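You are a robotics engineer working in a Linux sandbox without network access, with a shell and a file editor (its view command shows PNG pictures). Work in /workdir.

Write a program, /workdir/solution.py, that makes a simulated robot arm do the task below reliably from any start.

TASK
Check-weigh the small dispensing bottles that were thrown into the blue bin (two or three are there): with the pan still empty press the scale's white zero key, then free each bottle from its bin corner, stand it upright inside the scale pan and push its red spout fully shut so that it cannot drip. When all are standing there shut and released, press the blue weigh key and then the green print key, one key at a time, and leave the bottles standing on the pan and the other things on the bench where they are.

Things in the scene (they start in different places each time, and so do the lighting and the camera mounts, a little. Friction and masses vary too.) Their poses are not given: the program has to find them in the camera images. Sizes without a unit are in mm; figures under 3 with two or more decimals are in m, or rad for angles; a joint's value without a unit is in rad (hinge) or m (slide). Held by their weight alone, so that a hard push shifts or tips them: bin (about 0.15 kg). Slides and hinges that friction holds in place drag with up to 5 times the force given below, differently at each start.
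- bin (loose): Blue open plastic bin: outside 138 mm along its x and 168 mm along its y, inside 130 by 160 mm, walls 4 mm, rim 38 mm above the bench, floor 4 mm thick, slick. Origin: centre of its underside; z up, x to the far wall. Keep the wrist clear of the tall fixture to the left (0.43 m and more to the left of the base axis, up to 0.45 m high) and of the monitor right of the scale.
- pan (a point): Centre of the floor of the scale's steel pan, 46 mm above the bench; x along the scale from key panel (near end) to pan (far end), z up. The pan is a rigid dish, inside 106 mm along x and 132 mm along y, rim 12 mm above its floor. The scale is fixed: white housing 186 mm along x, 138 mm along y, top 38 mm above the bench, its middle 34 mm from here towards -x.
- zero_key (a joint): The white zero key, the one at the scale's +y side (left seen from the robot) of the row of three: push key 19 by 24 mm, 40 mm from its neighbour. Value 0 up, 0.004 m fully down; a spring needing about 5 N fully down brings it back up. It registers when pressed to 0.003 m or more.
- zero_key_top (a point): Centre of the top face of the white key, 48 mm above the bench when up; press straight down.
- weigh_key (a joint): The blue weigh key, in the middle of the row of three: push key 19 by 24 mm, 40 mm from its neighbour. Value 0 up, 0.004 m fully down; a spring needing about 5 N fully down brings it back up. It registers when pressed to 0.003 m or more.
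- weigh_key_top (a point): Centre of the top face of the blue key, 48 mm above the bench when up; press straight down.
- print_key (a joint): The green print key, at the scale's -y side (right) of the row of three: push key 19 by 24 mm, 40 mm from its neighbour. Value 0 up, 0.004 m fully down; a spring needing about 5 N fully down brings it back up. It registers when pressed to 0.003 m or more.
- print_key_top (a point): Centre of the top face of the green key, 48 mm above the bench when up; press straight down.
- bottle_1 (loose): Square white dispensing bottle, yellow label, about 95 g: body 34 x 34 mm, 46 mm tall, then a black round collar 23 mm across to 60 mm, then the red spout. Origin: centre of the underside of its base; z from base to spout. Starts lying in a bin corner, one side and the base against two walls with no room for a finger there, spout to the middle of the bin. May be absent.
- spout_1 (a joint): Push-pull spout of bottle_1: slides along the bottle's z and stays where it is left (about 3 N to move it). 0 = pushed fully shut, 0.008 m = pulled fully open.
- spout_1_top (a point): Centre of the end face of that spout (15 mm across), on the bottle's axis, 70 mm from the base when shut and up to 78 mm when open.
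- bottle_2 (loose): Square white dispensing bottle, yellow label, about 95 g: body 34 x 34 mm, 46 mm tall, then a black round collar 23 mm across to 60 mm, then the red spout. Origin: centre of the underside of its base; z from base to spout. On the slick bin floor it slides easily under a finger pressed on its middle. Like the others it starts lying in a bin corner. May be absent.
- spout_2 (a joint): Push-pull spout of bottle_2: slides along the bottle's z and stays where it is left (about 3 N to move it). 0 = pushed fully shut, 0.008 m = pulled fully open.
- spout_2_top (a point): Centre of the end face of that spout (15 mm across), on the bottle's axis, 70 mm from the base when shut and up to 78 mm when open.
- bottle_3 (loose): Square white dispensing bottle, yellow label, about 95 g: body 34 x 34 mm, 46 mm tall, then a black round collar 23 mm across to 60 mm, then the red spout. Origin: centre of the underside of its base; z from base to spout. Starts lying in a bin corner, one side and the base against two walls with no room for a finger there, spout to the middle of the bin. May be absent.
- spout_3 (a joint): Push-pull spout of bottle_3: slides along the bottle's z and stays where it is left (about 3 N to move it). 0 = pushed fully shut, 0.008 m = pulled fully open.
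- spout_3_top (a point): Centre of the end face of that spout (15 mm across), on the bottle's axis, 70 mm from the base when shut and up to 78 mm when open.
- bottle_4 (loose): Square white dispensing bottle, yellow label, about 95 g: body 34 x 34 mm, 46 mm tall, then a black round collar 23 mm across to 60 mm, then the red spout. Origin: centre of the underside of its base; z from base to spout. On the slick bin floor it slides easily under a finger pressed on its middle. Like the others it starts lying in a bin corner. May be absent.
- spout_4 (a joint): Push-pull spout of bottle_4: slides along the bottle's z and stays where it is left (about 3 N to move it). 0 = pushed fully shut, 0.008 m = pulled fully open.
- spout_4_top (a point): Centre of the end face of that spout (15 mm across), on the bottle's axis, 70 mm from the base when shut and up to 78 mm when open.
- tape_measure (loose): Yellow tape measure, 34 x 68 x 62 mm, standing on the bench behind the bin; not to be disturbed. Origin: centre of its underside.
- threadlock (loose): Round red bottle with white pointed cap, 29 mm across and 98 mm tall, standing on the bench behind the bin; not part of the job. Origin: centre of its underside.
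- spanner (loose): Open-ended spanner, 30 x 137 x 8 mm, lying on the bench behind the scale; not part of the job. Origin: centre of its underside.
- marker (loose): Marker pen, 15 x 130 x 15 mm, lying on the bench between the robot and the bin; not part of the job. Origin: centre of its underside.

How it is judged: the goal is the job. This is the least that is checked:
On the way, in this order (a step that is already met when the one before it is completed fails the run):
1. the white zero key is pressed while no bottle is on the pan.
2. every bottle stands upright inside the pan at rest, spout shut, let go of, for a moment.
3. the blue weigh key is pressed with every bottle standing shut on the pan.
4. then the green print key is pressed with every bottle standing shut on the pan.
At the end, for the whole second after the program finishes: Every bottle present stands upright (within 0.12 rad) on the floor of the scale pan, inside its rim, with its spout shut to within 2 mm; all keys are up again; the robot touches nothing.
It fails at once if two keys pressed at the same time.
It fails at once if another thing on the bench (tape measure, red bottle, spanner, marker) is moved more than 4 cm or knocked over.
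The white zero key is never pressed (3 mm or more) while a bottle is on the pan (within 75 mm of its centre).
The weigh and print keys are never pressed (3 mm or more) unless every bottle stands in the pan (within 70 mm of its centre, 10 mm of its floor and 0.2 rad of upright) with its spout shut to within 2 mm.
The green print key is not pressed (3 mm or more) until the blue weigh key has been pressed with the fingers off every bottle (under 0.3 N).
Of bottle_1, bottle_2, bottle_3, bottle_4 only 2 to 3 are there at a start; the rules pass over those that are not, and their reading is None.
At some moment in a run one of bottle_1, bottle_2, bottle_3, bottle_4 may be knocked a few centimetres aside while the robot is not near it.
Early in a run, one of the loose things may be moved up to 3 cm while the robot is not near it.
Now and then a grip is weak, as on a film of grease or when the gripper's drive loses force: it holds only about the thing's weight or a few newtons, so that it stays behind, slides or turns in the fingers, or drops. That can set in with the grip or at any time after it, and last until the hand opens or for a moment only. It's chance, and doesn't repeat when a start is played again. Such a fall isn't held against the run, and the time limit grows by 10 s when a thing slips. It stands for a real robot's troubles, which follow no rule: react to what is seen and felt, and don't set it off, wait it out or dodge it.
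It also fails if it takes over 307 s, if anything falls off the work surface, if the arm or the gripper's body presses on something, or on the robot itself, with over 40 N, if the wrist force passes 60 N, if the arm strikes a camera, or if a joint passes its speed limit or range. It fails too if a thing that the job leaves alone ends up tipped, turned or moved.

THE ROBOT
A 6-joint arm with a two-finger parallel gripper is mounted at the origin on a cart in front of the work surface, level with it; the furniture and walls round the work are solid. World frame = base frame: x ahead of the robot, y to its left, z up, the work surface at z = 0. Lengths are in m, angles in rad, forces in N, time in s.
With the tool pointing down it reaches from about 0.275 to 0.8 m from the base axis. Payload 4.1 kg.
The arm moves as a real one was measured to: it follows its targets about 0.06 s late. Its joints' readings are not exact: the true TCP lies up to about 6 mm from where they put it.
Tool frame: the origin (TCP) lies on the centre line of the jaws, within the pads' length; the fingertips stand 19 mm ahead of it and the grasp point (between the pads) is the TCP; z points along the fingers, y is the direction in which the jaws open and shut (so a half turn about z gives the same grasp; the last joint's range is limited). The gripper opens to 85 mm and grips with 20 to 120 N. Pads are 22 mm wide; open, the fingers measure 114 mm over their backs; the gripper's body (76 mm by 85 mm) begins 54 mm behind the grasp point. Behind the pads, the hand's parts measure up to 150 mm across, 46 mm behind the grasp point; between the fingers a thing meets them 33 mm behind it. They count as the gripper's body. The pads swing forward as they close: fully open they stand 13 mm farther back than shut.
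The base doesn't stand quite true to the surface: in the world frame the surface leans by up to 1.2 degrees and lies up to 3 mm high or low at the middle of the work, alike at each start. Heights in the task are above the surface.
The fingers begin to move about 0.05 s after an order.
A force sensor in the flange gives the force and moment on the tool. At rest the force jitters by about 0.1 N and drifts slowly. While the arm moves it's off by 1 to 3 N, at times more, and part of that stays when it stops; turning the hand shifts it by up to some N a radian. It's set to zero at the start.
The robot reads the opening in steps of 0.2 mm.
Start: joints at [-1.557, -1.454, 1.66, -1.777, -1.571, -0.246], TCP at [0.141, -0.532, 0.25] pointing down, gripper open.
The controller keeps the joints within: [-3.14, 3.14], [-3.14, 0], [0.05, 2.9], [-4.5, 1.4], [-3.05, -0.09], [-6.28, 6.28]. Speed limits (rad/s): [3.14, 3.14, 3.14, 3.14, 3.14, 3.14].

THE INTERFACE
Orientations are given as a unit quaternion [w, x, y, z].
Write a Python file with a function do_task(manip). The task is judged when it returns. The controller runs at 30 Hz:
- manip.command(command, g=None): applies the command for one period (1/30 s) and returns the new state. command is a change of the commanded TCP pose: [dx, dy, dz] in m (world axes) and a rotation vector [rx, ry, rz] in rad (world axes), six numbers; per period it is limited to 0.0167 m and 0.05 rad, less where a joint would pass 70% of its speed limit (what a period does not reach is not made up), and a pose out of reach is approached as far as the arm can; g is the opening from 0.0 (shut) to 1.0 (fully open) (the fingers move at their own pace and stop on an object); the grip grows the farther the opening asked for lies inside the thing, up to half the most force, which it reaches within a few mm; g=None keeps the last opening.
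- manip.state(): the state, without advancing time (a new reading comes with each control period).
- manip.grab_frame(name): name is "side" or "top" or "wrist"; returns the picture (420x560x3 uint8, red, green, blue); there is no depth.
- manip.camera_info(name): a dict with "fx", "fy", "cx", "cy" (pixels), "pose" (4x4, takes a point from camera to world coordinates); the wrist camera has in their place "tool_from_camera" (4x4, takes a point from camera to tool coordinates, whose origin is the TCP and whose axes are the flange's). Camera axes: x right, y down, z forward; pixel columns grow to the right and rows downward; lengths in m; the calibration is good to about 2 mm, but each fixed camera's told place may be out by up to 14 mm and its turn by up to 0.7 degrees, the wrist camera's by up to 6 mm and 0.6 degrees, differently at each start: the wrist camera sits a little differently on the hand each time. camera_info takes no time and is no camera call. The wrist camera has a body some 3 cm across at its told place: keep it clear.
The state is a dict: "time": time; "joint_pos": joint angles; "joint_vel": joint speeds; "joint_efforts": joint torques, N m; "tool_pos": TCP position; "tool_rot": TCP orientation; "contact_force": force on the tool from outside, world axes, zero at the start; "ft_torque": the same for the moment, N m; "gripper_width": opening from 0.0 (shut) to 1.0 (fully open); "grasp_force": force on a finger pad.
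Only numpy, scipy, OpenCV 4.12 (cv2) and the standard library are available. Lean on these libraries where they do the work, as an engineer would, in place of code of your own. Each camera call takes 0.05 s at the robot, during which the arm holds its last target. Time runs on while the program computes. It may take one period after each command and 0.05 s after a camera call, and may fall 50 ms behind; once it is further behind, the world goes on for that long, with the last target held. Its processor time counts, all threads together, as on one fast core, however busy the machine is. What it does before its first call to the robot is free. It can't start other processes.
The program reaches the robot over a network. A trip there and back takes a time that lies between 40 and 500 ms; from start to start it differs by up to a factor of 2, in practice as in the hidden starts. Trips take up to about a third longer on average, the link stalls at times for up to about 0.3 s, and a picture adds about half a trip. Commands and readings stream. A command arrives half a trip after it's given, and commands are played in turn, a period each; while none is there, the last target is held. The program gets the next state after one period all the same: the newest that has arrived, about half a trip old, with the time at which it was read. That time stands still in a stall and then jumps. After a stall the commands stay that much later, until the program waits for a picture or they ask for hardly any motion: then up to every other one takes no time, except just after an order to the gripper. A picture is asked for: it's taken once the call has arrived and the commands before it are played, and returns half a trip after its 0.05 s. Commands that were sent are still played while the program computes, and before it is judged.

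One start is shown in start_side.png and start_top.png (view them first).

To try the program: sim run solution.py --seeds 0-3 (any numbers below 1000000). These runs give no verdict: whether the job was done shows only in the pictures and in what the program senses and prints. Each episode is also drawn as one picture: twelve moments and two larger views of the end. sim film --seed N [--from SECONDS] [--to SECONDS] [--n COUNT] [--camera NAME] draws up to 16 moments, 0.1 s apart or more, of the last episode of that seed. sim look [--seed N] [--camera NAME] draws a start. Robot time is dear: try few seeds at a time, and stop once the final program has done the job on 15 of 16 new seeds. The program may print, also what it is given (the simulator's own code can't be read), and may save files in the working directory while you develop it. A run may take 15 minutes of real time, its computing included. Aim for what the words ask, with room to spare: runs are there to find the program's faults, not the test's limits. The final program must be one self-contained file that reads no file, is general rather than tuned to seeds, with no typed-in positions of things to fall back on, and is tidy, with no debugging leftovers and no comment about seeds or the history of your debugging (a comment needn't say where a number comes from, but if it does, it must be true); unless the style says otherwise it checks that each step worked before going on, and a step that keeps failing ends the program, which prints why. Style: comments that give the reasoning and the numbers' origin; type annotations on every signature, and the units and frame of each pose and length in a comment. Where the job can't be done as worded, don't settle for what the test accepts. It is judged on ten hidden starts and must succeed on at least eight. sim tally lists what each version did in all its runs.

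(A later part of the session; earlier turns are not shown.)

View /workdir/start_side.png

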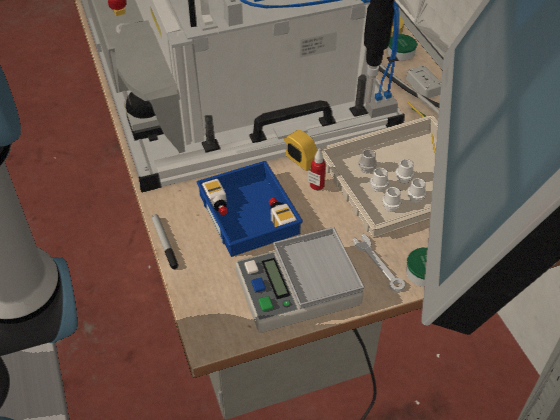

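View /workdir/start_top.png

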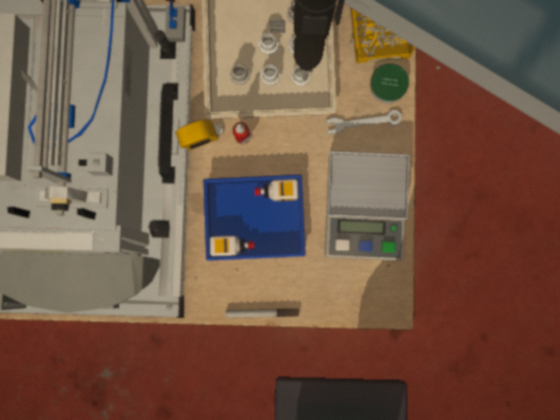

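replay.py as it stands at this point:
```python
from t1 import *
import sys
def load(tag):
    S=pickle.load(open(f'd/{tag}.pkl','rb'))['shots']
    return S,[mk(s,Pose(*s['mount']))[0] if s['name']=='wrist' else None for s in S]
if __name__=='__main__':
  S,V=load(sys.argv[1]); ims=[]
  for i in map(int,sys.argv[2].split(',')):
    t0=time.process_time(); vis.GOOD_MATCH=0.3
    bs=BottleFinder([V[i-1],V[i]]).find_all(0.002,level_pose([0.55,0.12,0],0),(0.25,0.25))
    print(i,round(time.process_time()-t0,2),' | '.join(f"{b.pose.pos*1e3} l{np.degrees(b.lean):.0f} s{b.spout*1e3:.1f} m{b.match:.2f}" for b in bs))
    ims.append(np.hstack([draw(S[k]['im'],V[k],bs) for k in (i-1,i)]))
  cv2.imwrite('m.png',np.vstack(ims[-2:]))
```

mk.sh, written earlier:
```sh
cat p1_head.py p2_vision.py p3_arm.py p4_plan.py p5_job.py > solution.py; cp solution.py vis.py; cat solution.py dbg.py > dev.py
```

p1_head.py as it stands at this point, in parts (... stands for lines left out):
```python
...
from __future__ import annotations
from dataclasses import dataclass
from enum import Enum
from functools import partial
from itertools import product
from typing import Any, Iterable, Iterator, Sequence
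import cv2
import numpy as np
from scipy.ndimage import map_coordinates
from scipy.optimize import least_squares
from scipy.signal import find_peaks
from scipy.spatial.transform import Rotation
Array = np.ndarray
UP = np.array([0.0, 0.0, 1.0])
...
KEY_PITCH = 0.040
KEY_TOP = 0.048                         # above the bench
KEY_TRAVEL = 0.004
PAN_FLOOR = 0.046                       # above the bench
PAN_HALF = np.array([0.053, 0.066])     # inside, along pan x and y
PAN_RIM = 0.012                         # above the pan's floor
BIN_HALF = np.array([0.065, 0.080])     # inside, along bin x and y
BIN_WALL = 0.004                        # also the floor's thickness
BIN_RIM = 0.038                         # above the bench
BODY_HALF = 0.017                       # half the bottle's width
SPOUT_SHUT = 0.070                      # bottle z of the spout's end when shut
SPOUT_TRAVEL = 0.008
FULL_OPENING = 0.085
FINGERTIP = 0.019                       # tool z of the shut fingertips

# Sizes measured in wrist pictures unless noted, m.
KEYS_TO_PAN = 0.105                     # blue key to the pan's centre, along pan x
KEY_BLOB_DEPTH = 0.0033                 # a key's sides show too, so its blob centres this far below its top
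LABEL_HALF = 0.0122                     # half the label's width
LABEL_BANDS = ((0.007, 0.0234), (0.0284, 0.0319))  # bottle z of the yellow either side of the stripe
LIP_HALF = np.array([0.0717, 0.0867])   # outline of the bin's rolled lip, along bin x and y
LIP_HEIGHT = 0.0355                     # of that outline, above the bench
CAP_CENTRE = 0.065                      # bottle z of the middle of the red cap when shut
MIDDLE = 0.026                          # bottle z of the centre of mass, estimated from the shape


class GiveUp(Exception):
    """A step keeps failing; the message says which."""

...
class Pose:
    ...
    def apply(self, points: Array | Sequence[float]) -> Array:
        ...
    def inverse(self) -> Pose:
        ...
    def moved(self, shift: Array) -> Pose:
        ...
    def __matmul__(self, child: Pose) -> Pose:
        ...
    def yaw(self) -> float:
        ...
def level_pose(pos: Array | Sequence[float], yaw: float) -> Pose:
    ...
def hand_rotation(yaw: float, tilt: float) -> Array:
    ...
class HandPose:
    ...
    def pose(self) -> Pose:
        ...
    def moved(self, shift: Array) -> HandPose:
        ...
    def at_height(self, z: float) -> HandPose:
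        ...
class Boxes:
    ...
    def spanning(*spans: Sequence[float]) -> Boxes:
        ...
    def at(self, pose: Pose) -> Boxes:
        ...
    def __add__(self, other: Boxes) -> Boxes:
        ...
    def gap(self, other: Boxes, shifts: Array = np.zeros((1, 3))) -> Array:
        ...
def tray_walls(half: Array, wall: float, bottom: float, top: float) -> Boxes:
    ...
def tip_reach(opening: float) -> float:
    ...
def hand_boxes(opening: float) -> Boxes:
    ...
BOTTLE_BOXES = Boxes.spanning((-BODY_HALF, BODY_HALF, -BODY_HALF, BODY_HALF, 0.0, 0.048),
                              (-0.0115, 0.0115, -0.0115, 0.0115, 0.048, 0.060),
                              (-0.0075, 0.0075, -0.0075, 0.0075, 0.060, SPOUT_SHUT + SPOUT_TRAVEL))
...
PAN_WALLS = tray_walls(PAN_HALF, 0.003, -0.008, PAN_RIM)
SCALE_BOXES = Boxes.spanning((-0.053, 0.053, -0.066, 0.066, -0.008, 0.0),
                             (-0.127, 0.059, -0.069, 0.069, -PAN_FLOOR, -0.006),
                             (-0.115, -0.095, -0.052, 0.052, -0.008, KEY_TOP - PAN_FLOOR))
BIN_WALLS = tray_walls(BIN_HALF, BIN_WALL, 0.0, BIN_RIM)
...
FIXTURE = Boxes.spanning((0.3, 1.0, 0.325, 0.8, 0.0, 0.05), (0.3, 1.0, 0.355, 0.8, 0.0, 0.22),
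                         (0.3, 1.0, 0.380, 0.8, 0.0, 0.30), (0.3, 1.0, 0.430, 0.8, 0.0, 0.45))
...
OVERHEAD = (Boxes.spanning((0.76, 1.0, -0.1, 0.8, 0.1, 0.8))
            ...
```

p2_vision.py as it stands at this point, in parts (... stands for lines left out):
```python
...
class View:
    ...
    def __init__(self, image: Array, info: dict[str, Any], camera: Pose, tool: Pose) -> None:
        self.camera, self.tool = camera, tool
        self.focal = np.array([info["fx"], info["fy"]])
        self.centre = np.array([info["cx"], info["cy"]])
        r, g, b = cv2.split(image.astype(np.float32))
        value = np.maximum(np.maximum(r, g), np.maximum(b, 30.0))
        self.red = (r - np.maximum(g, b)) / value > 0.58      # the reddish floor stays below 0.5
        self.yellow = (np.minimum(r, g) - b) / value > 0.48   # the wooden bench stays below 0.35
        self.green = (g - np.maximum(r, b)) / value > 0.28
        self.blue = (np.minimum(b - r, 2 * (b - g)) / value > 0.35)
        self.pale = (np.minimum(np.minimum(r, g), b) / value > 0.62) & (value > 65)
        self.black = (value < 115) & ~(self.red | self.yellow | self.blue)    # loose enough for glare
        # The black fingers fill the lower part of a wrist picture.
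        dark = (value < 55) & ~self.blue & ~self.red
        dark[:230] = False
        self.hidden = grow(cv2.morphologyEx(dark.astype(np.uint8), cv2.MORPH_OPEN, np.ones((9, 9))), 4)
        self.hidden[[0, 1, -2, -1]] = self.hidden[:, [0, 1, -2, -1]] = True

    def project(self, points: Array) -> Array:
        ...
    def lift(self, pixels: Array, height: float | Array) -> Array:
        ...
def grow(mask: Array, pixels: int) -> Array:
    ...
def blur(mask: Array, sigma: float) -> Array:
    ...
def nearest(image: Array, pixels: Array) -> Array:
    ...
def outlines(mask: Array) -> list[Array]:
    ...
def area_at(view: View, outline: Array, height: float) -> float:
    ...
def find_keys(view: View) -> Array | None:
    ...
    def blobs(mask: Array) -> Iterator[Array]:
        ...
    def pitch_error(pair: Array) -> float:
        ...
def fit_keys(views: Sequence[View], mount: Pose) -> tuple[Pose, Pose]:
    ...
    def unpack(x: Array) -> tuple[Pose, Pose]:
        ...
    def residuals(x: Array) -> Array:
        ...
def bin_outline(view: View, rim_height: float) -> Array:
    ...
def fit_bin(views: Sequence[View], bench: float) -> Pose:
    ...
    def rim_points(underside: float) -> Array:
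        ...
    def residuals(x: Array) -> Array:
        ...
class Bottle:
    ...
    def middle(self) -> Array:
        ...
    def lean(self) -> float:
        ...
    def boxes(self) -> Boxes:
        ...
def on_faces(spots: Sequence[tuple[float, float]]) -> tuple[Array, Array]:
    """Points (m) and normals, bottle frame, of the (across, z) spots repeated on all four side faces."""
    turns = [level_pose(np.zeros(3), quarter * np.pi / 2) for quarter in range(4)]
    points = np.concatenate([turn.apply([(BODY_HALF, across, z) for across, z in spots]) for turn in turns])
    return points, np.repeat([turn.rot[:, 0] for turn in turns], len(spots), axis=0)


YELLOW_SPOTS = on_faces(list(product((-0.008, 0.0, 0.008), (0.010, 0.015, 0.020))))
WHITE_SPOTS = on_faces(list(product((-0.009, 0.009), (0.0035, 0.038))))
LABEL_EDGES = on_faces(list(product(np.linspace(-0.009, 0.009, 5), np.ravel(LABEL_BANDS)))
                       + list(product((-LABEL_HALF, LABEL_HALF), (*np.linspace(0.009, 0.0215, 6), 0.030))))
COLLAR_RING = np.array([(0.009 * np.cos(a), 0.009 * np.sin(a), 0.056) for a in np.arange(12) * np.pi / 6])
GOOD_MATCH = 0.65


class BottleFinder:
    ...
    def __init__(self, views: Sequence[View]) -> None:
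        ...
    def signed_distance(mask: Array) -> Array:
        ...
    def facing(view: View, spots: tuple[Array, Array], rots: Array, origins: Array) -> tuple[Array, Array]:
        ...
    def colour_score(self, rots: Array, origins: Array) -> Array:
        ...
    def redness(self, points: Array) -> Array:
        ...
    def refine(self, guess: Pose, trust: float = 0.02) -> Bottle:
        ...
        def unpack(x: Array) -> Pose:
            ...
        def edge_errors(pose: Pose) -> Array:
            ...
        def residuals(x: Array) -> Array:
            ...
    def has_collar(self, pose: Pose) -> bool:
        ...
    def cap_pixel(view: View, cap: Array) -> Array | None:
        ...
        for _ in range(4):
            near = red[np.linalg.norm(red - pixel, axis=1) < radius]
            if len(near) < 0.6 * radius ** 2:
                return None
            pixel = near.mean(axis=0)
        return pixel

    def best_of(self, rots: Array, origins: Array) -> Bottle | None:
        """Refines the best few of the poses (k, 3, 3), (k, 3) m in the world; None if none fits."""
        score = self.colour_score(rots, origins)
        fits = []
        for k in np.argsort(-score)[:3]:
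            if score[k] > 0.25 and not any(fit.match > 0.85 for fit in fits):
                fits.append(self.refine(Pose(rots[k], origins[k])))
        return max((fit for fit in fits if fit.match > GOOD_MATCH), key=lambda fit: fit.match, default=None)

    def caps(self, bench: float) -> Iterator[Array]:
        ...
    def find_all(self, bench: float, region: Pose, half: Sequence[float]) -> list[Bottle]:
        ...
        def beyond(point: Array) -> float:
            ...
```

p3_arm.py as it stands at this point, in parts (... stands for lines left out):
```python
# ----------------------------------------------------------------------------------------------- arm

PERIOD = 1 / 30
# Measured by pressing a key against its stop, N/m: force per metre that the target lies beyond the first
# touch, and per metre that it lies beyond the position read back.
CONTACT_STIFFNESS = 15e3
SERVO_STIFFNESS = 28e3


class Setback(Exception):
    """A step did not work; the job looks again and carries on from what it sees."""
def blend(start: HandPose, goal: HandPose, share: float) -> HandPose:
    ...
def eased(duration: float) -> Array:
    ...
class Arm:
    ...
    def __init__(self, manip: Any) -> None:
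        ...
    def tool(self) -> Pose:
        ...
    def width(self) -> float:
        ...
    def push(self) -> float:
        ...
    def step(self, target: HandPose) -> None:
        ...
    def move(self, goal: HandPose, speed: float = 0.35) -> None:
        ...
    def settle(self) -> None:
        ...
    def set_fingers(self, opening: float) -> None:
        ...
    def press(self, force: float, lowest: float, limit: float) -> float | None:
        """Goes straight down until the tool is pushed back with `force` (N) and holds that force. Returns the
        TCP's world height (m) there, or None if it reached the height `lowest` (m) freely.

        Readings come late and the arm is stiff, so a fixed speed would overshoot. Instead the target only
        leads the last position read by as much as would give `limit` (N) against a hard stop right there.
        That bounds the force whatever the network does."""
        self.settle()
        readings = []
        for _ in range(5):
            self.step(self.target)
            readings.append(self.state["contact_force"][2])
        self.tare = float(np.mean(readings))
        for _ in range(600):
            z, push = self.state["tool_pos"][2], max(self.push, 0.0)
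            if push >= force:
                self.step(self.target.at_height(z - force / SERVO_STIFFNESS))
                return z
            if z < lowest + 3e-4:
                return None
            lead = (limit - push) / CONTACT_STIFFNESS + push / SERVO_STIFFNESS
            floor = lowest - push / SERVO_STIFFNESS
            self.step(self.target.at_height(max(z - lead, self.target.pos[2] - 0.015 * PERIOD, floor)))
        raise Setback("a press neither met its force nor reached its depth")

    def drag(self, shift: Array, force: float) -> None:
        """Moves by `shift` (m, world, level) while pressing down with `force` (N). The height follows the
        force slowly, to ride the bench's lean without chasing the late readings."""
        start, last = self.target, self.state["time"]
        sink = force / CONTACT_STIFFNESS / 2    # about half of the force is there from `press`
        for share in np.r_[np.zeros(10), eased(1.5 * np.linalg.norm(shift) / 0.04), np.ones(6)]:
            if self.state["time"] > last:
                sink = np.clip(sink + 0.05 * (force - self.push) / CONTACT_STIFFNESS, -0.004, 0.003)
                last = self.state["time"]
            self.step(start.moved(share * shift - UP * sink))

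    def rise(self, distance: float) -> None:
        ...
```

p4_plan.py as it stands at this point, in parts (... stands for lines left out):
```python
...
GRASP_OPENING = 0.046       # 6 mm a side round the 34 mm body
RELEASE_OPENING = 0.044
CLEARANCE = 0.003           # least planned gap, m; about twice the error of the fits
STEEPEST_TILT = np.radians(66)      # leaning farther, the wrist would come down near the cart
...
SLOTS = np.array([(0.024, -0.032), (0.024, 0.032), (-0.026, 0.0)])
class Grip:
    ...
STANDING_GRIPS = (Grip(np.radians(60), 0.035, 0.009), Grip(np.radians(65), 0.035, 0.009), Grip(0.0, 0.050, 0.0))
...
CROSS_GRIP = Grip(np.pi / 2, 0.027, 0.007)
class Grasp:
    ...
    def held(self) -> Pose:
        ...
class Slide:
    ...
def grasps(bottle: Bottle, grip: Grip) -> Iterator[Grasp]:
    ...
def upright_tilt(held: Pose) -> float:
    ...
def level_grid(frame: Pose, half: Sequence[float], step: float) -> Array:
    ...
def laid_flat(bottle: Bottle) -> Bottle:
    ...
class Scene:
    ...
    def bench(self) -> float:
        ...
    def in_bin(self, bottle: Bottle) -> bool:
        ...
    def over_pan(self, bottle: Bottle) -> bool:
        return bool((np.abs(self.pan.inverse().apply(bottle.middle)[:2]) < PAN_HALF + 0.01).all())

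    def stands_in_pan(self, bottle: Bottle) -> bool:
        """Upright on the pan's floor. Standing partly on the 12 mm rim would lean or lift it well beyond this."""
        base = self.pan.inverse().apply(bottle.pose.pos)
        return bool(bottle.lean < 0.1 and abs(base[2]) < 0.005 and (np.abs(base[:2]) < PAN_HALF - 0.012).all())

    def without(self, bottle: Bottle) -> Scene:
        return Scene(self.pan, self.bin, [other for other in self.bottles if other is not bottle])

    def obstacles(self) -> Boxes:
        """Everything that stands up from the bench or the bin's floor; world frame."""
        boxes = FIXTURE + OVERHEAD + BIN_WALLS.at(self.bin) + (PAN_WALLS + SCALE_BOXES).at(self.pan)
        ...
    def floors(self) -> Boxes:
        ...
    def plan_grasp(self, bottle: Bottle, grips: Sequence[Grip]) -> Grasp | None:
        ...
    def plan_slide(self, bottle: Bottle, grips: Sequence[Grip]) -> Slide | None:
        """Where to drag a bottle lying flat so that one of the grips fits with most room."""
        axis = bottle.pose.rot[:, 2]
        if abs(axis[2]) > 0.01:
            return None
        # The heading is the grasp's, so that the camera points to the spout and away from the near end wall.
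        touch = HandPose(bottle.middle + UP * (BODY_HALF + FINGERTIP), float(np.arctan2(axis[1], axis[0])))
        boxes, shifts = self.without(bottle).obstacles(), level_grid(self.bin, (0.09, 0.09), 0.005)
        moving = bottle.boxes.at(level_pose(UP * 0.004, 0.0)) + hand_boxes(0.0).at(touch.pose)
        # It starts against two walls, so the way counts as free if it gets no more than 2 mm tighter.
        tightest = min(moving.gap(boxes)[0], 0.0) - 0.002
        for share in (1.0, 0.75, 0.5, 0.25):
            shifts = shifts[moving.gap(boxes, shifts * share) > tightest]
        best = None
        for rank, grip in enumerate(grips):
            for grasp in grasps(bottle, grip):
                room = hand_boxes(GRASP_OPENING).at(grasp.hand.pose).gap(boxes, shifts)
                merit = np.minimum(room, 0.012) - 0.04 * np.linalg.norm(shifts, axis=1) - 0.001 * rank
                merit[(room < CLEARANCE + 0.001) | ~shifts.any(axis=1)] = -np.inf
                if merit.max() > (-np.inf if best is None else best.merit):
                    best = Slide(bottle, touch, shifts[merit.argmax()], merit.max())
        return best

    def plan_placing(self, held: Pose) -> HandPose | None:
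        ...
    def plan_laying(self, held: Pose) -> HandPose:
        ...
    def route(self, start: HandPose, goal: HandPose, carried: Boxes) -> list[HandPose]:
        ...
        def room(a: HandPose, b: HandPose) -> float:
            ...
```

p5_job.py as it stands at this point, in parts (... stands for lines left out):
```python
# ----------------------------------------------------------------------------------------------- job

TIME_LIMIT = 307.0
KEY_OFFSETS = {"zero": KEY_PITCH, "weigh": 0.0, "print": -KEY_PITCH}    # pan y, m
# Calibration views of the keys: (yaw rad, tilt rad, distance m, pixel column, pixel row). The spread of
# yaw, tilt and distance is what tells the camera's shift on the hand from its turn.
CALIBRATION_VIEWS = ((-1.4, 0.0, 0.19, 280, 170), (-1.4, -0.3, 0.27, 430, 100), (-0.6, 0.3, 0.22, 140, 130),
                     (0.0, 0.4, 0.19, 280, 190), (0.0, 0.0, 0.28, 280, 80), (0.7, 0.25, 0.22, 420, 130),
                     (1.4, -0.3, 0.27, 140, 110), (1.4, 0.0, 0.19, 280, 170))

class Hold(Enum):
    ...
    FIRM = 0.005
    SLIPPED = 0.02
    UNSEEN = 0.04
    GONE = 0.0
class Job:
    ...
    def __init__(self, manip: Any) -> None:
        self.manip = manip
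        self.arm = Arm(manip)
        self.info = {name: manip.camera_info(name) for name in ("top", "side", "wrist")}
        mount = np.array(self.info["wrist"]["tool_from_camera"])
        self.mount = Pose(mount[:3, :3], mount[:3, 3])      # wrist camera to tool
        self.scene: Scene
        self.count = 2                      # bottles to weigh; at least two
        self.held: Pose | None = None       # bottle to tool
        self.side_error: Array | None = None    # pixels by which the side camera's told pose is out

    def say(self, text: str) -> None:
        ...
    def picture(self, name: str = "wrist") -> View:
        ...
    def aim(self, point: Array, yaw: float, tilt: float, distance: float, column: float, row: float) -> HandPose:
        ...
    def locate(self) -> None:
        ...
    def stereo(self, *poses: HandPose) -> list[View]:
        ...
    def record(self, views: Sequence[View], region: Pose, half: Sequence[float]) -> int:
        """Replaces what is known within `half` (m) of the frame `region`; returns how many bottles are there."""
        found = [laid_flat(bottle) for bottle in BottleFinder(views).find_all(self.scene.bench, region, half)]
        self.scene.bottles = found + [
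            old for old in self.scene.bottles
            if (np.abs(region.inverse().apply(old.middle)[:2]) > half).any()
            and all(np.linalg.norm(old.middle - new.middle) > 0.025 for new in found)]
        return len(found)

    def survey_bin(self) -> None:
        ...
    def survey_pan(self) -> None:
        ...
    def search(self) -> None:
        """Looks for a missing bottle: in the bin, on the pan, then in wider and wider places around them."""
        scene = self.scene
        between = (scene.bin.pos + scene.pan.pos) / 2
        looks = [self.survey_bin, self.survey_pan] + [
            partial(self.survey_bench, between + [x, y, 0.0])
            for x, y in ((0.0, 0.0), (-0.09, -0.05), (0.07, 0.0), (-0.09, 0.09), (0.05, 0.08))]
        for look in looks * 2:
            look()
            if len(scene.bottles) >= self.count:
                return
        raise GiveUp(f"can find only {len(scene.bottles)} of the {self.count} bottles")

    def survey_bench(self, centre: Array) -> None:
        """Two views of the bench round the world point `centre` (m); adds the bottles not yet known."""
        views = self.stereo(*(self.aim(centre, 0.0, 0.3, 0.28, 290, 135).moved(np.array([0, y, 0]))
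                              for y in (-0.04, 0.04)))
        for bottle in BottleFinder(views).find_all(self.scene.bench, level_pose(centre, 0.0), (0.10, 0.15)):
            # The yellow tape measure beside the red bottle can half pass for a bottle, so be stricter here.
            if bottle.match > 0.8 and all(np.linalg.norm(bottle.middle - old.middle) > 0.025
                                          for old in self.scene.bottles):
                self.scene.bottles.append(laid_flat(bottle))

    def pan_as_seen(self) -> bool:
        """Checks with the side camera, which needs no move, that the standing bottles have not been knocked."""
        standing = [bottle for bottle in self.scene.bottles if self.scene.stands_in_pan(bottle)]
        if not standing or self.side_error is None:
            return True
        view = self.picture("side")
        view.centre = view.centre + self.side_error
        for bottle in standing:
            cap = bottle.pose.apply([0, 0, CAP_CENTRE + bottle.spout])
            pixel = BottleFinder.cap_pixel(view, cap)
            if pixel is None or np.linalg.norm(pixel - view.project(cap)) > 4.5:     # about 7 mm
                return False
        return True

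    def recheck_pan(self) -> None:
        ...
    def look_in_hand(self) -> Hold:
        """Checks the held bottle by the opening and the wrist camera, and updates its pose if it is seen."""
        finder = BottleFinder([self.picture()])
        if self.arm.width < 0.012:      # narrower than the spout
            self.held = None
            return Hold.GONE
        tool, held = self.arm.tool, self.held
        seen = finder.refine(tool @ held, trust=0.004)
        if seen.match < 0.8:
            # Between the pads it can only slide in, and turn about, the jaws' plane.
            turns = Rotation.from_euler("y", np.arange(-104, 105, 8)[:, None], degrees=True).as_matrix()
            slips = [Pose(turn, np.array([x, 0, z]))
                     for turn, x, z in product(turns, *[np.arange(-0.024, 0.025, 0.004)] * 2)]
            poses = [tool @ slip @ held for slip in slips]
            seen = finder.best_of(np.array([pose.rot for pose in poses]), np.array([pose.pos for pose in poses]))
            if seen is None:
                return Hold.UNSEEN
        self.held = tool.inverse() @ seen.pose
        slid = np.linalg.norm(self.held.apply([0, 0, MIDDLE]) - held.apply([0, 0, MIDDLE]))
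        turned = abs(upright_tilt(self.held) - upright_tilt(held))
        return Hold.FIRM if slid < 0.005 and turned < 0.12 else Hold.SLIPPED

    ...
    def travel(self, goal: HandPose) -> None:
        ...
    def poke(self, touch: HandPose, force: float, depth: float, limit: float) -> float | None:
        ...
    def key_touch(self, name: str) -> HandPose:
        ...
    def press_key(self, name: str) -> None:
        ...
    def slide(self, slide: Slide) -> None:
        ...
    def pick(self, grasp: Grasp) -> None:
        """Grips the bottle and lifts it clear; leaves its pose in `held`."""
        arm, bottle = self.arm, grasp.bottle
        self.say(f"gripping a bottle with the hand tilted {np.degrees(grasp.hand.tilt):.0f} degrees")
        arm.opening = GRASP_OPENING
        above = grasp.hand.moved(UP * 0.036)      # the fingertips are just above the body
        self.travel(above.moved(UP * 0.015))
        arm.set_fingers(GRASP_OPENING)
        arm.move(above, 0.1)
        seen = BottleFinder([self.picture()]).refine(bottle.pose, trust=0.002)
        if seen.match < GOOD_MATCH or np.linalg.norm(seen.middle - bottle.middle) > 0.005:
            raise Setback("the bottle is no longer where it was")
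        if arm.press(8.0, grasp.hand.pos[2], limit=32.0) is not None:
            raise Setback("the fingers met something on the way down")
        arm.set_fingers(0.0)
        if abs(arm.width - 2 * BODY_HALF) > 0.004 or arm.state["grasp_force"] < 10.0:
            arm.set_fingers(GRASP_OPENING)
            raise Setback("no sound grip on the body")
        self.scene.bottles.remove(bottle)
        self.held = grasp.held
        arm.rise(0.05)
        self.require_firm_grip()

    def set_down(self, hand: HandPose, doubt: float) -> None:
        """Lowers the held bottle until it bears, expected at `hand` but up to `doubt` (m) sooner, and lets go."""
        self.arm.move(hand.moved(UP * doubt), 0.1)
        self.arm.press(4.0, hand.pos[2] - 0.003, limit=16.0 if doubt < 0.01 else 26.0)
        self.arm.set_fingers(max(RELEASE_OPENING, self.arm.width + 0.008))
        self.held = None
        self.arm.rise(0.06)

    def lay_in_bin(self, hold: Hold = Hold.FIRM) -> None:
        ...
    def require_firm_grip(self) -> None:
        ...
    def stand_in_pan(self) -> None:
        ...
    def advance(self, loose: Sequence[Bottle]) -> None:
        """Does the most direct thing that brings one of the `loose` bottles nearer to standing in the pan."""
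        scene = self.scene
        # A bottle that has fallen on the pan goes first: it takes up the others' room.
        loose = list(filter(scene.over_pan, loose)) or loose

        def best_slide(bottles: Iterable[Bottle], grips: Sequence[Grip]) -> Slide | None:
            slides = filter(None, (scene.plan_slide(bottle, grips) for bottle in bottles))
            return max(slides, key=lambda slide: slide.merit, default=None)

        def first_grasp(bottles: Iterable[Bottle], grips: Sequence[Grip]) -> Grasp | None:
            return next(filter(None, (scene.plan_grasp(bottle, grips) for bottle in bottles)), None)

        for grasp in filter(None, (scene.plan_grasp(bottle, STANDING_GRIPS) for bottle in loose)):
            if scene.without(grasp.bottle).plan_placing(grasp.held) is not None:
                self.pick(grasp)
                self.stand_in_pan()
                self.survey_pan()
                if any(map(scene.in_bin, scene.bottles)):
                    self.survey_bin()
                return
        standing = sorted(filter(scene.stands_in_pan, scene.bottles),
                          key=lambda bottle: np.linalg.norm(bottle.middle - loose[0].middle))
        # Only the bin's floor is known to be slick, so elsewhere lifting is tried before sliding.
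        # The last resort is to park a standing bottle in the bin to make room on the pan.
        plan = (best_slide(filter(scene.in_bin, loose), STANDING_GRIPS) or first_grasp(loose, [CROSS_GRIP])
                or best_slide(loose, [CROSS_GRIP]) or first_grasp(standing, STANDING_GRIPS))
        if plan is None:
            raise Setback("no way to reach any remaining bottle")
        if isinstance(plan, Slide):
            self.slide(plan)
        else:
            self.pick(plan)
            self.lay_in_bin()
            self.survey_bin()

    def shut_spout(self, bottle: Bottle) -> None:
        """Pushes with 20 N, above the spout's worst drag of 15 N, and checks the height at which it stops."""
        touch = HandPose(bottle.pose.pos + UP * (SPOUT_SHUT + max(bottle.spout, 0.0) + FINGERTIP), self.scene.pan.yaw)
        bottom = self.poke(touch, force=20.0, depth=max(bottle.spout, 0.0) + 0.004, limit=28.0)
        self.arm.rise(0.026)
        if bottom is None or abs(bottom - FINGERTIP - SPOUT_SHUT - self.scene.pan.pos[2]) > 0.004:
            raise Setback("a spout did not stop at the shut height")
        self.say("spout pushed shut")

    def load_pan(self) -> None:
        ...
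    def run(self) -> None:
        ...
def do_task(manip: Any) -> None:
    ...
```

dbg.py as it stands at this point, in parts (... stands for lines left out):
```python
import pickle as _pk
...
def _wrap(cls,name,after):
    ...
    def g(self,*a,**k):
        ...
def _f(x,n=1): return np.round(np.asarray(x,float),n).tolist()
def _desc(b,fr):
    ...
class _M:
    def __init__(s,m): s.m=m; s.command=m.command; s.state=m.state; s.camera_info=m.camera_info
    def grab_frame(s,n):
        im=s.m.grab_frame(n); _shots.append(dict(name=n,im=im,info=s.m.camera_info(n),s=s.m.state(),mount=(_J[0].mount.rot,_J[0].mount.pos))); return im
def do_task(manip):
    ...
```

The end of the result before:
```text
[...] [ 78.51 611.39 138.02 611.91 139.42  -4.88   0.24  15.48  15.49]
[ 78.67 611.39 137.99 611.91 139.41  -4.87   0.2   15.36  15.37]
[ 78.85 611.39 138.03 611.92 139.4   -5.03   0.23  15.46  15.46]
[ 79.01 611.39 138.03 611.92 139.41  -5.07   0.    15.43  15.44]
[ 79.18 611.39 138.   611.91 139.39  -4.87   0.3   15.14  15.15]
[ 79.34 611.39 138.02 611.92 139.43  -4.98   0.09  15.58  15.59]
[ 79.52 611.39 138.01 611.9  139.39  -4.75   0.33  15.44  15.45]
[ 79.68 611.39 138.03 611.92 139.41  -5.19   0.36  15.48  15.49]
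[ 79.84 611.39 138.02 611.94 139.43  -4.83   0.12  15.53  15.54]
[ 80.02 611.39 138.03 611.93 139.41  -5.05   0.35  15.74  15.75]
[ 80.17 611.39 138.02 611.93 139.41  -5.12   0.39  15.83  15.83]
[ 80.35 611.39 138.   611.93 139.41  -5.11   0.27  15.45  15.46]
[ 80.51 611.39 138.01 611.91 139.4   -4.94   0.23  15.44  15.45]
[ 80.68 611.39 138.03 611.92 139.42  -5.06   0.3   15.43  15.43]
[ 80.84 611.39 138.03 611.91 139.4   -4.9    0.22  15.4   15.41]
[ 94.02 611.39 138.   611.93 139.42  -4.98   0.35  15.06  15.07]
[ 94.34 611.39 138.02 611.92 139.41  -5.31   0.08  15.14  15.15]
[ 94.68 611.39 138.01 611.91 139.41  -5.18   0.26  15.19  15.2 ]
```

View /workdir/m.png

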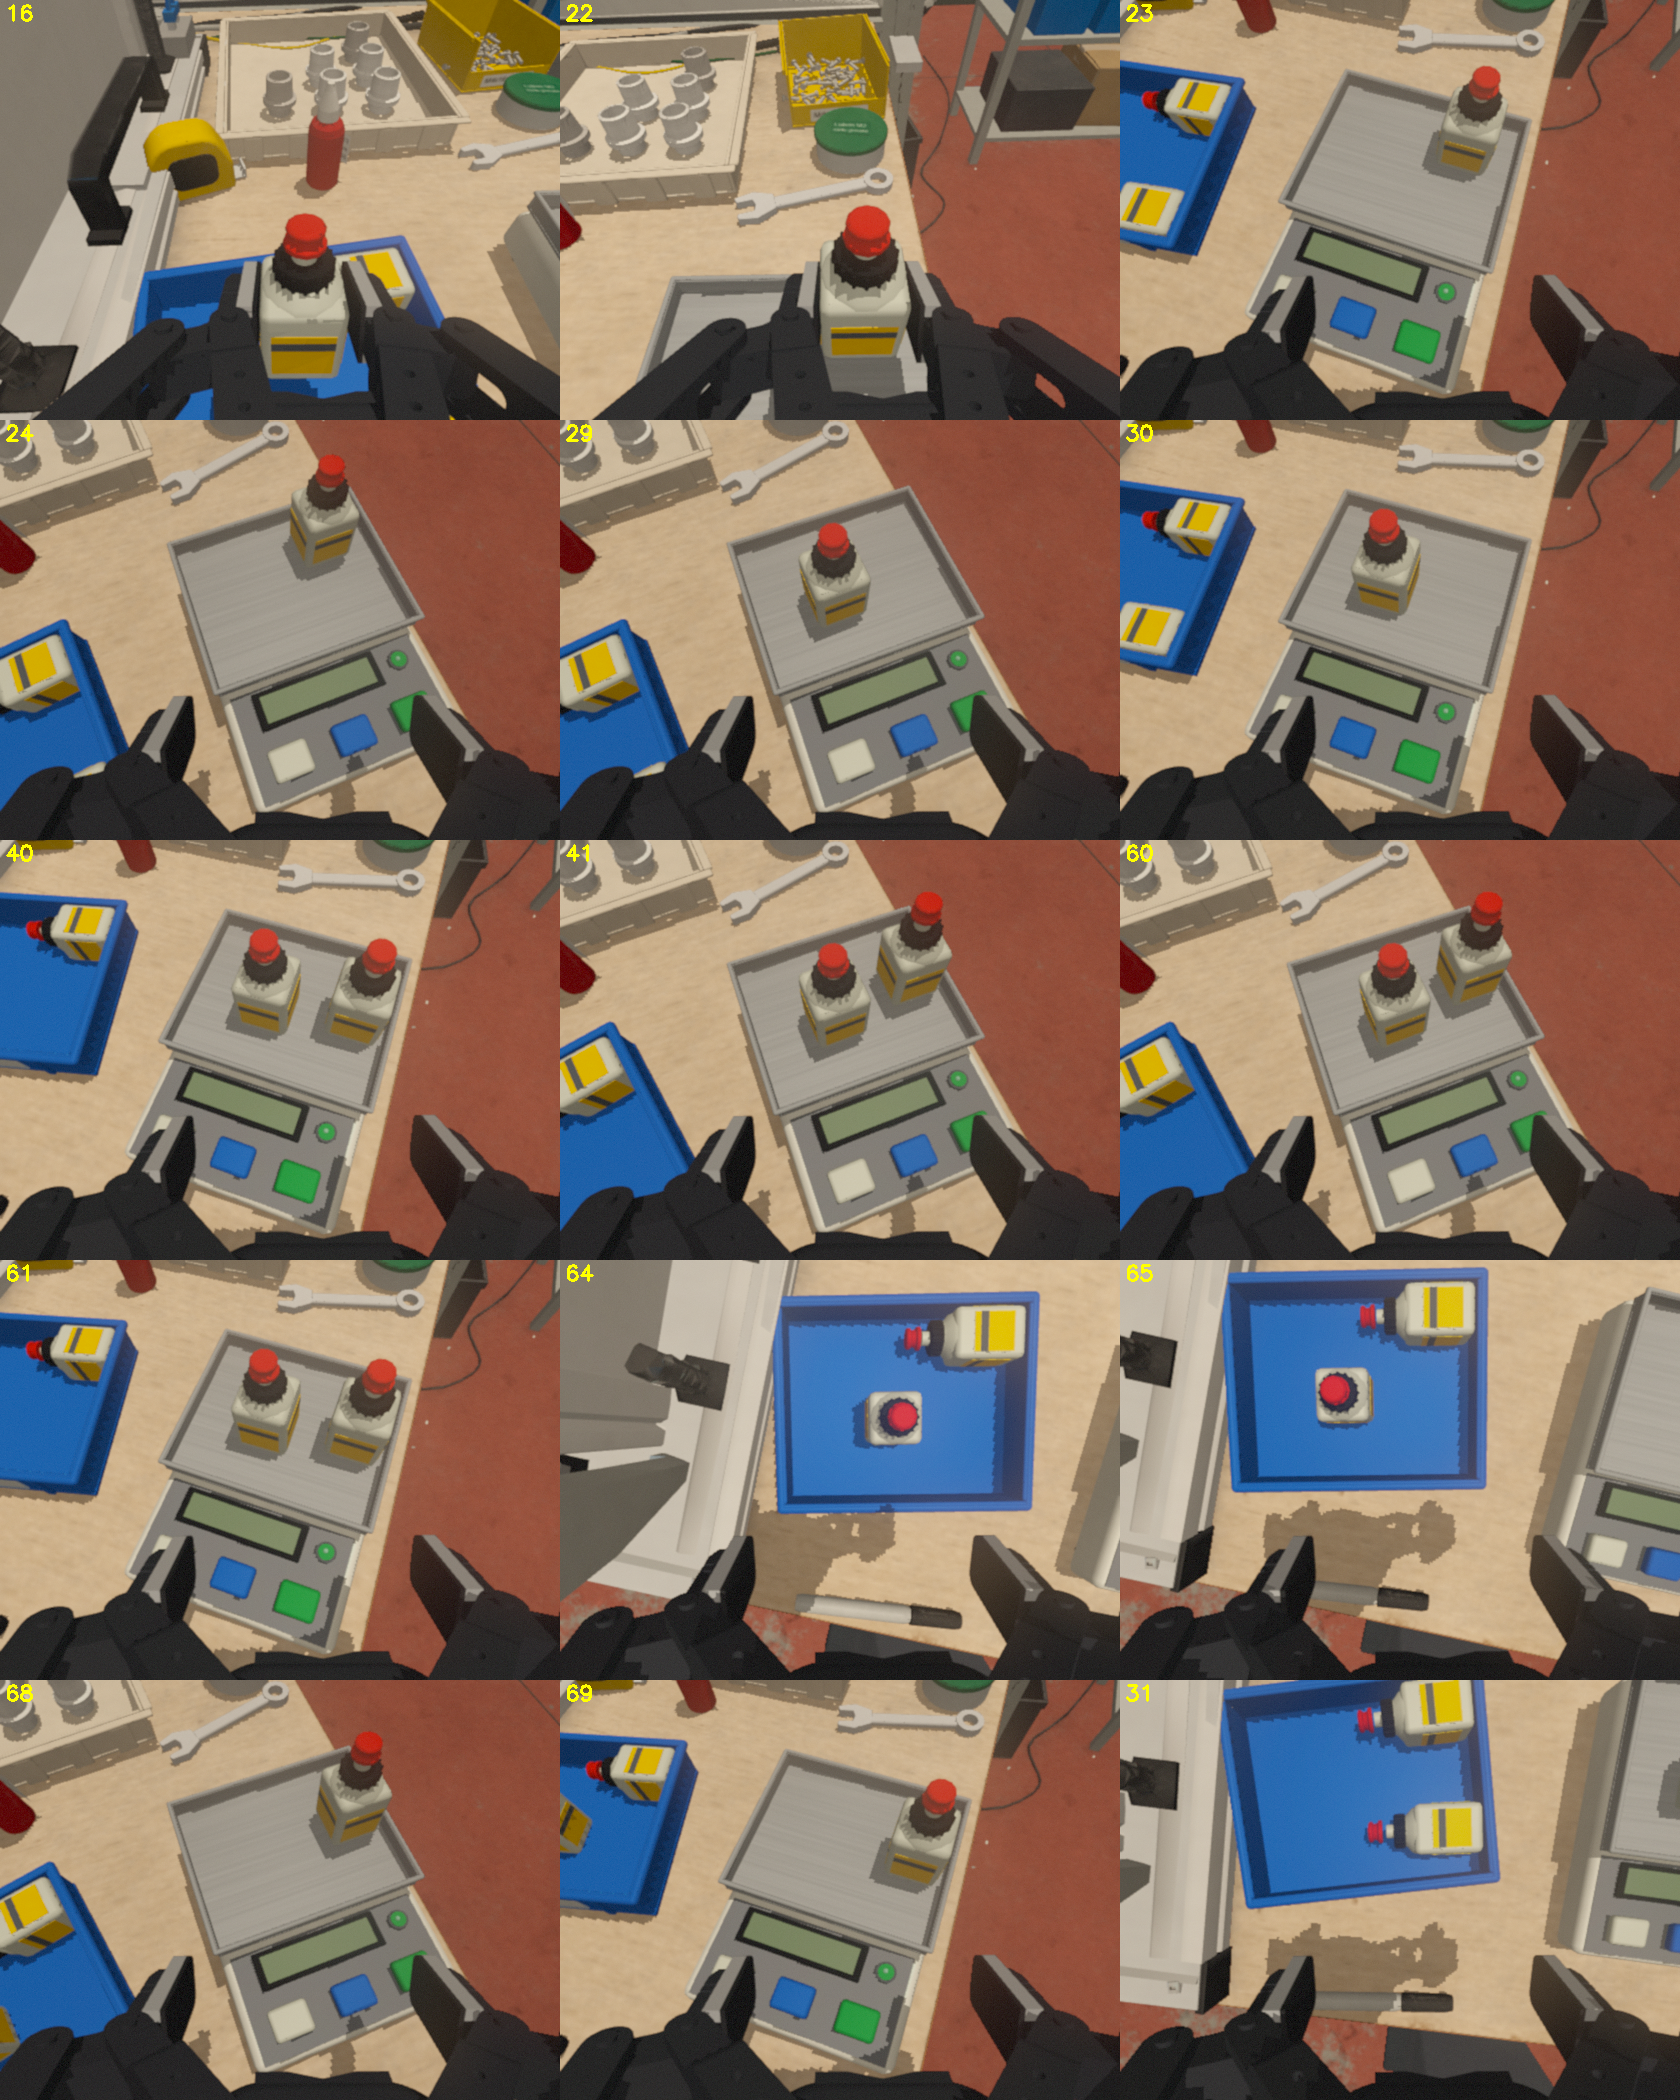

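```bash
cd /workdir; cat > sub.py <<'E'
def sub(f,*pairs):
    s=open(f).read()
    for a,b in zip(pairs[::2],pairs[1::2]):
        assert a in s,a
        s=s.replace(a,b)
    open(f,'w').write(s)
E
python3 - <<'E'
from sub import sub
sub('p1_head.py',"((0.007, 0.0234), (0.0284, 0.0319))","((0.0077, 0.0241), (0.0291, 0.0326))","CAP_CENTRE = 0.065 ","CAP_CENTRE = 0.0635")
sub('p2_vision.py',"""        self.red = (r - np.maximum(g, b)) / value > 0.58      # the reddish floor stays below 0.5
        self.yellow = (np.minimum(r, g) - b) / value > 0.48   # the wooden bench stays below 0.35
""","""        least = np.minimum(np.minimum(r, g), b)
        # Glare adds a smooth veil. Label and cap each have a channel near zero, so beside a bottle the darkest
        # value around measures it. Less is taken off for red, or the reddish floor would pass for a cap.
        veil = np.minimum(cv2.blur(cv2.erode(cv2.blur(least, (3, 3)), np.ones((51, 51))), (25, 25)), 70.0)
        self.red = (r - np.maximum(g, b)) / np.maximum(value - 0.3 * veil, 30.0) > 0.58
        self.yellow = (np.minimum(r, g) - b) / np.maximum(value - veil, 30.0) > 0.45
""","self.pale = (np.minimum(np.minimum(r, g), b) / value","self.pale = (least / value","(0.010, 0.015, 0.020)","(0.011, 0.016, 0.021)","np.linspace(0.009, 0.0215, 6), 0.030)","np.linspace(0.010, 0.022, 6), 0.031)",
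"    def best_of(","""    def still_shows(self, bottle: Bottle) -> bool:
        \"\"\"Whether the bottle's cap is in its place in every view, to within about 3 mm.\"\"\"
        return all(self.cap_offset(view, bottle) < 0.003 for view in self.views)

    @staticmethod
    def cap_offset(view: View, bottle: Bottle) -> float:
        \"\"\"How far (m, across the line of sight) the red patch is from the bottle's cap; inf if there is none.\"\"\"
        cap = bottle.pose.apply([0, 0, CAP_CENTRE + bottle.spout])
        pixel = BottleFinder.cap_pixel(view, cap)
        if pixel is None:
            return np.inf
        return np.linalg.norm(pixel - view.project(cap)) * np.linalg.norm(cap - view.camera.pos) / view.focal[0]

    def best_of(""")
sub('p3_arm.py',"""        That bounds the force whatever the network does.\"\"\"""","""        That bounds the force whatever the network does. The arm is softer at long reach, so while readings
        keep coming the target also creeps on at 0.7 mm/s, about 10 N/s at most.\"\"\"""",
"""        for _ in range(600):
            z, push""","""        last = self.state["time"]
        for _ in range(600):
            z, push""",
"""            floor = lowest - push / SERVO_STIFFNESS
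            self.step(self.target.at_height(max(z - lead, self.target.pos[2] - 0.015 * PERIOD, floor)))
""","""            creep = 0.0007 * PERIOD * (self.state["time"] > last)
            last, before = self.state["time"], self.target.pos[2]
            ahead = max(z - lead, before - 0.015 * PERIOD, lowest - push / SERVO_STIFFNESS)
            self.step(self.target.at_height(min(ahead, before - creep)))
""","# Measured by pressing a key against its stop, N/m:","# Measured by pressing a key against its stop, the stiffest case seen, N/m:",
""" force per metre that the target lies beyond the first
# touch, and per""",""" force per metre that the target
# lies beyond the first touch, and per""")
sub('p4_plan.py',"""gets no more than 2 mm tighter.
        tightest = min(moving.gap(boxes)[0], 0.0) - 0.002""","""gets no more than 1 mm tighter.
        tightest = min(moving.gap(boxes)[0], 0.002) - 0.001""")
sub('p5_job.py',"""        found = [laid_flat(bottle) for bottle in BottleFinder(views).find_all(self.scene.bench, region, half)]
        self.scene.bottles = found + [
            old for old in self.scene.bottles
            if (np.abs(region.inverse().apply(old.middle)[:2]) > half).any()
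            and all(np.linalg.norm(old.middle - new.middle) > 0.025 for new in found)]
""","""        finder = BottleFinder(views)
        found = [laid_flat(bottle) for bottle in finder.find_all(self.scene.bench, region, half)]
        # A standing bottle shows no label from straight above; it is kept if its cap is still in place.
        self.scene.bottles = found + [
            old for old in self.scene.bottles
            if ((np.abs(region.inverse().apply(old.middle)[:2]) > half).any() or finder.still_shows(old))
            and all(old.boxes.gap(new.boxes)[0] > -0.005 for new in found)]
""","""        for bottle in standing:
            cap = bottle.pose.apply([0, 0, CAP_CENTRE + bottle.spout])
            pixel = BottleFinder.cap_pixel(view, cap)
            if pixel is None or np.linalg.norm(pixel - view.project(cap)) > 4.5:     # about 7 mm
                return False
        return True
""","""        return all(BottleFinder.cap_offset(view, bottle) < 0.007 for bottle in standing)
""",
"""        self.arm.set_fingers(max(RELEASE_OPENING, self.arm.width + 0.008))
""","""        self.arm.set_fingers(max(RELEASE_OPENING, self.arm.width + 0.008))
        self.scene.bottles.append(laid_flat(Bottle(self.arm.tool @ self.held, self.held_spout, 0.0)))
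""","        self.held = grasp.held\n","        self.held, self.held_spout = grasp.held, bottle.spout\n",
"        self.side_error: Array","        self.held_spout = 0.0               # how far its spout is open, m\n        self.side_error: Array",
"""        return Hold.FIRM if slid < 0.005 and turned < 0.12 else Hold.SLIPPED""",
"""        strong = self.arm.state["grasp_force"] > WEAK_GRIP
        return Hold.FIRM if strong and slid < 0.005 and turned < 0.12 else Hold.SLIPPED""",
"""arm.state["grasp_force"] < 10.0""","""arm.state["grasp_force"] < WEAK_GRIP""",
"KEY_OFFSETS =","WEAK_GRIP = 30.0        # N; a sound grip reads 60\nKEY_OFFSETS =",
"""        self.say("spout pushed shut")""","""        self.scene.bottles[self.scene.bottles.index(bottle)] = Bottle(bottle.pose, 0.0, bottle.match)
        self.say("spout pushed shut")""",
"force=20.0, depth=max(bottle.spout, 0.0) + 0.004, limit=28.0","force=20.0, depth=max(bottle.spout, 0.0) + 0.004, limit=30.0",
"""        views = self.stereo(*(self.aim(centre, 0.0, 0.3, 0.28, 290, 135).moved(np.array([0, y, 0]))
                              for y in (-0.04, 0.04)))""","""        # A slant shows standing bottles' labels, but near the base the arm cannot fold far enough for one.
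        tilt = np.clip(4.0 * (np.linalg.norm(centre[:2]) - 0.41), 0.1, 0.55)
        views = self.stereo(*(self.aim(centre, 0.0, tilt, 0.28, 290, 135).moved(np.array([0, y, 0]))
                              for y in (-0.04, 0.04)))""",
"""        looks = [self.survey_bin, self.survey_pan] + [
            partial(self.survey_bench, between + [x, y, 0.0])
            for x, y in ((0.0, 0.0), (-0.09, -0.05), (0.07, 0.0), (-0.09, 0.09), (0.05, 0.08))]
""","""        spots = [between, scene.bin.pos + 0.03 * UP] + [
            between + (x, y, 0.0) for x, y in ((-0.09, -0.05), (0.07, 0.0), (-0.09, 0.09), (0.05, 0.08))]
        looks = [self.survey_pan, self.survey_bin] + [partial(self.survey_bench, spot) for spot in spots]
""","in the bin, on the pan, then in wider and wider places around them","on the pan, in the bin, then on the bench around them")
s=open('p5_job.py').read()
a=s.index("        for grasp in filter(None, (scene.plan_grasp(bottle, STANDING"); b=s.index("    def shut_spout")
s=s[:a]+'''        def stand(bottles: Iterable[Bottle]) -> bool:
            for grasp in filter(None, (scene.plan_grasp(bottle, STANDING_GRIPS) for bottle in bottles)):
                if scene.without(grasp.bottle).plan_placing(grasp.held) is not None:
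                    self.pick(grasp)
                    self.stand_in_pan()
                    self.survey_pan()
                    if any(map(scene.in_bin, scene.bottles)):
                        self.survey_bin()
                    return True
            return False

        if stand(loose):
            return
        standing = list(filter(scene.stands_in_pan, scene.bottles))
        if not scene.over_pan(loose[0]) and first_grasp(loose, STANDING_GRIPS):
            # There is no room on the pan, so a bottle must have been knocked out of its slot: move it back.
            strays = [bottle for bottle in standing if scene.slot_error(bottle) > 0.005]
            if stand(sorted(strays, key=scene.slot_error, reverse=True)):
                return
            raise Setback("no room on the pan")
        # Only the bin's floor is known to be slick, so elsewhere lifting is tried before sliding.
        plan = (best_slide(filter(scene.in_bin, loose), STANDING_GRIPS) or first_grasp(loose, [CROSS_GRIP])
                or best_slide(loose, [CROSS_GRIP]))
        if plan is None and scene.over_pan(loose[0]):
            # Its standing neighbours are in the way: park the nearest in the bin.
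            standing.sort(key=lambda bottle: np.linalg.norm(bottle.middle - loose[0].middle))
            plan = first_grasp(standing, STANDING_GRIPS)
        if plan is None:
            raise Setback("no way to reach any remaining bottle")
        if isinstance(plan, Slide):
            self.slide(plan)
        else:
            self.pick(plan)
            self.lay_in_bin()
            self.survey_bin()

'''+s[b:]
open('p5_job.py','w').write(s)
sub('p4_plan.py',"    def without(","""    def slot_error(self, bottle: Bottle) -> float:
        \"\"\"Distance (m) from the nearest slot on the pan.\"\"\"
        return np.linalg.norm(SLOTS - self.pan.inverse().apply(bottle.middle)[:2], axis=1).min()

    def without(""")
sub('dbg.py',"dict(name=n,im=im,","dict(name=n,im=im if len(_shots)<88 else im[:1],")
E
sh mk.sh; python3 replay.py s1 11,30,41,61,69,71,24;  python3 replay.py r41781 11,19,30,34,62; python3 replay.py r40341 11,21,32,42,57,59,63,53
cat > t3.py <<'E'
from vis import *
np.set_printoptions(precision=1,suppress=True)
B=level_pose([.5268,.2397,.001],np.radians(13.6)); P=level_pose([.5597,.0129,.0484],-0.005)
def lying(fr,x,y,z,hd): return Bottle(fr@Pose(Rotation.from_euler('ZY',[hd,np.pi/2]).as_matrix(),np.array([x,y,z])),0.005,1)
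def stand(x,y,yaw=0): return Bottle(P@level_pose([x,y,0],yaw),.005,1)
b=lying(B,.0504,-.0767,.0223,np.radians(92.4)); S=Scene(P,B,[b,stand(-.005,.013),stand(.007,-.045)])
print(S.plan_slide(b,STANDING_GRIPS),S.plan_slide(b,[CROSS_GRIP]))
E
python3 t3.py
```

```text
11 0.15 [457.7 311.9  21.3] l89 s6.0 m0.99 | [480.1 157.4  23.2] l90 s7.6 m0.99 | [577.4 170.9  24.4] l91 s6.4 m0.95
30 0.58 [553.   25.7  49.8] l0 s5.0 m0.97
41 0.09 [564.  -31.3  49.5] l0 s6.8 m0.98 | [553.3  25.5  49.4] l0 s5.2 m0.98
61 0.45 [563.9 -31.3  49.4] l1 s6.8 m0.98 | [553.   25.6  49.6] l0 s5.1 m0.97
69 0.44 [563.9 -31.3  49.6] l0 s6.8 m0.98
71 0.07 [517.5 243.1   7.2] l2 s2.7 m0.95 | [592.  175.9  22.9] l88 s5.8 m0.93
24 0.05 [583.3 -19.6  50.2] l0 s5.8 m0.99
11 0.08 [452.8 130.   23.4] l91 s6.1 m0.99 | [547.2 122.1  24.7] l91 s7.3 m0.99
19 0.05 [616.2 -11.7  50.2] l1 s6.2 m0.98
30 6.11 [611.4  48.6  49.9] l1 s4.8 m0.98 | [616.2 -11.6  50.3] l1 s6.2 m0.98 | [662.5 272.6  36.7] l90 s5.8 m0.59 | [677.4 299.2  23.4] l106 s8.4 m0.56
34 5.99 [611.5  48.7  50. ] l1 s-0.2 m0.98 | [616.2 -11.5  50.3] l1 s6.1 m0.98 | [666.1 275.1  29. ] l87 s5.3 m0.57 | [644.9 248.1  81.4] l118 s10.0 m0.34
62 6.48 [611.6  48.6  49.9] l1 s-0.3 m0.98 | [616.4 -11.6  50.1] l1 s0.1 m0.98 | [658.9 262.   35.7] l81 s8.6 m0.62 | [679.4 303.1  19. ] l106 s7.6 m0.56
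11 0.14 [533.2 132.1  24. ] l90 s7.2 m0.99 | [457.6 298.1  20.7] l88 s5.7 m0.99 | [439.3 143.2  22.3] l89 s5.8 m0.99
21 0.15 [458.1 298.1  20.8] l88 s5.7 m0.99 | [439.3 143.3  23. ] l89 s5.8 m0.99
32 0.19 [601.5 -14.7  49.8] l1 s6.3 m0.98 | [605.4  49.4  49.3] l1 s4.7 m0.97
42 0.19 [601.5 -14.7  49.9] l1 s6.3 m0.98 | [587.   66.3  49. ] l1 s5.0 m0.97
57 0.22 [587.1  66.3  48.7] l1 s4.9 m0.97 | [601.4 -14.7  50.1] l1 s6.1 m0.97 | [551.8  20.8  47.9] l1 s5.3 m0.95 | [671.1 279.3  39.7] l108 s10.4 m0.41
59 0.05 [586.9  66.2  51. ] l3 s2.3 m0.97
63 0.18 [587.2  64.9  47.7] l2 s4.5 m0.93
53 0.23 [586.9  66.3  49.1] l1 s5.0 m0.97 | [601.5 -14.8  49.9] l1 s6.3 m0.97 | [551.7  20.9  48.3] l1 s5.0 m0.95
Slide(bottle=Bottle(pose=Pose(rot=array([[-0. , -1. , -0.3],
       [ 0. , -0.3,  1. ],
       [-1. ,  0. ,  0. ]]), pos=array([0.6, 0.2, 0. ])), spout=0.005, match=1), touch=HandPose(pos=array([0.6, 0.2, 0.1]), yaw=1.8500490071139892, tilt=0.0), shift=array([-0.1, -0. ,  0. ]), merit=np.float64(0.008591681084241541)) Slide(bottle=Bottle(pose=Pose(rot=array([[-0. , -1. , -0.3],
       [ 0. , -0.3,  1. ],
       [-1. ,  0. ,  0. ]]), pos=array([0.6, 0.2, 0. ])), spout=0.005, match=1), touch=HandPose(pos=array([0.6, 0.2, 0.1]), yaw=1.8500490071139892, tilt=0.0), shift=array([-0., -0.,  0.]), merit=np.float64(0.0106))
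```

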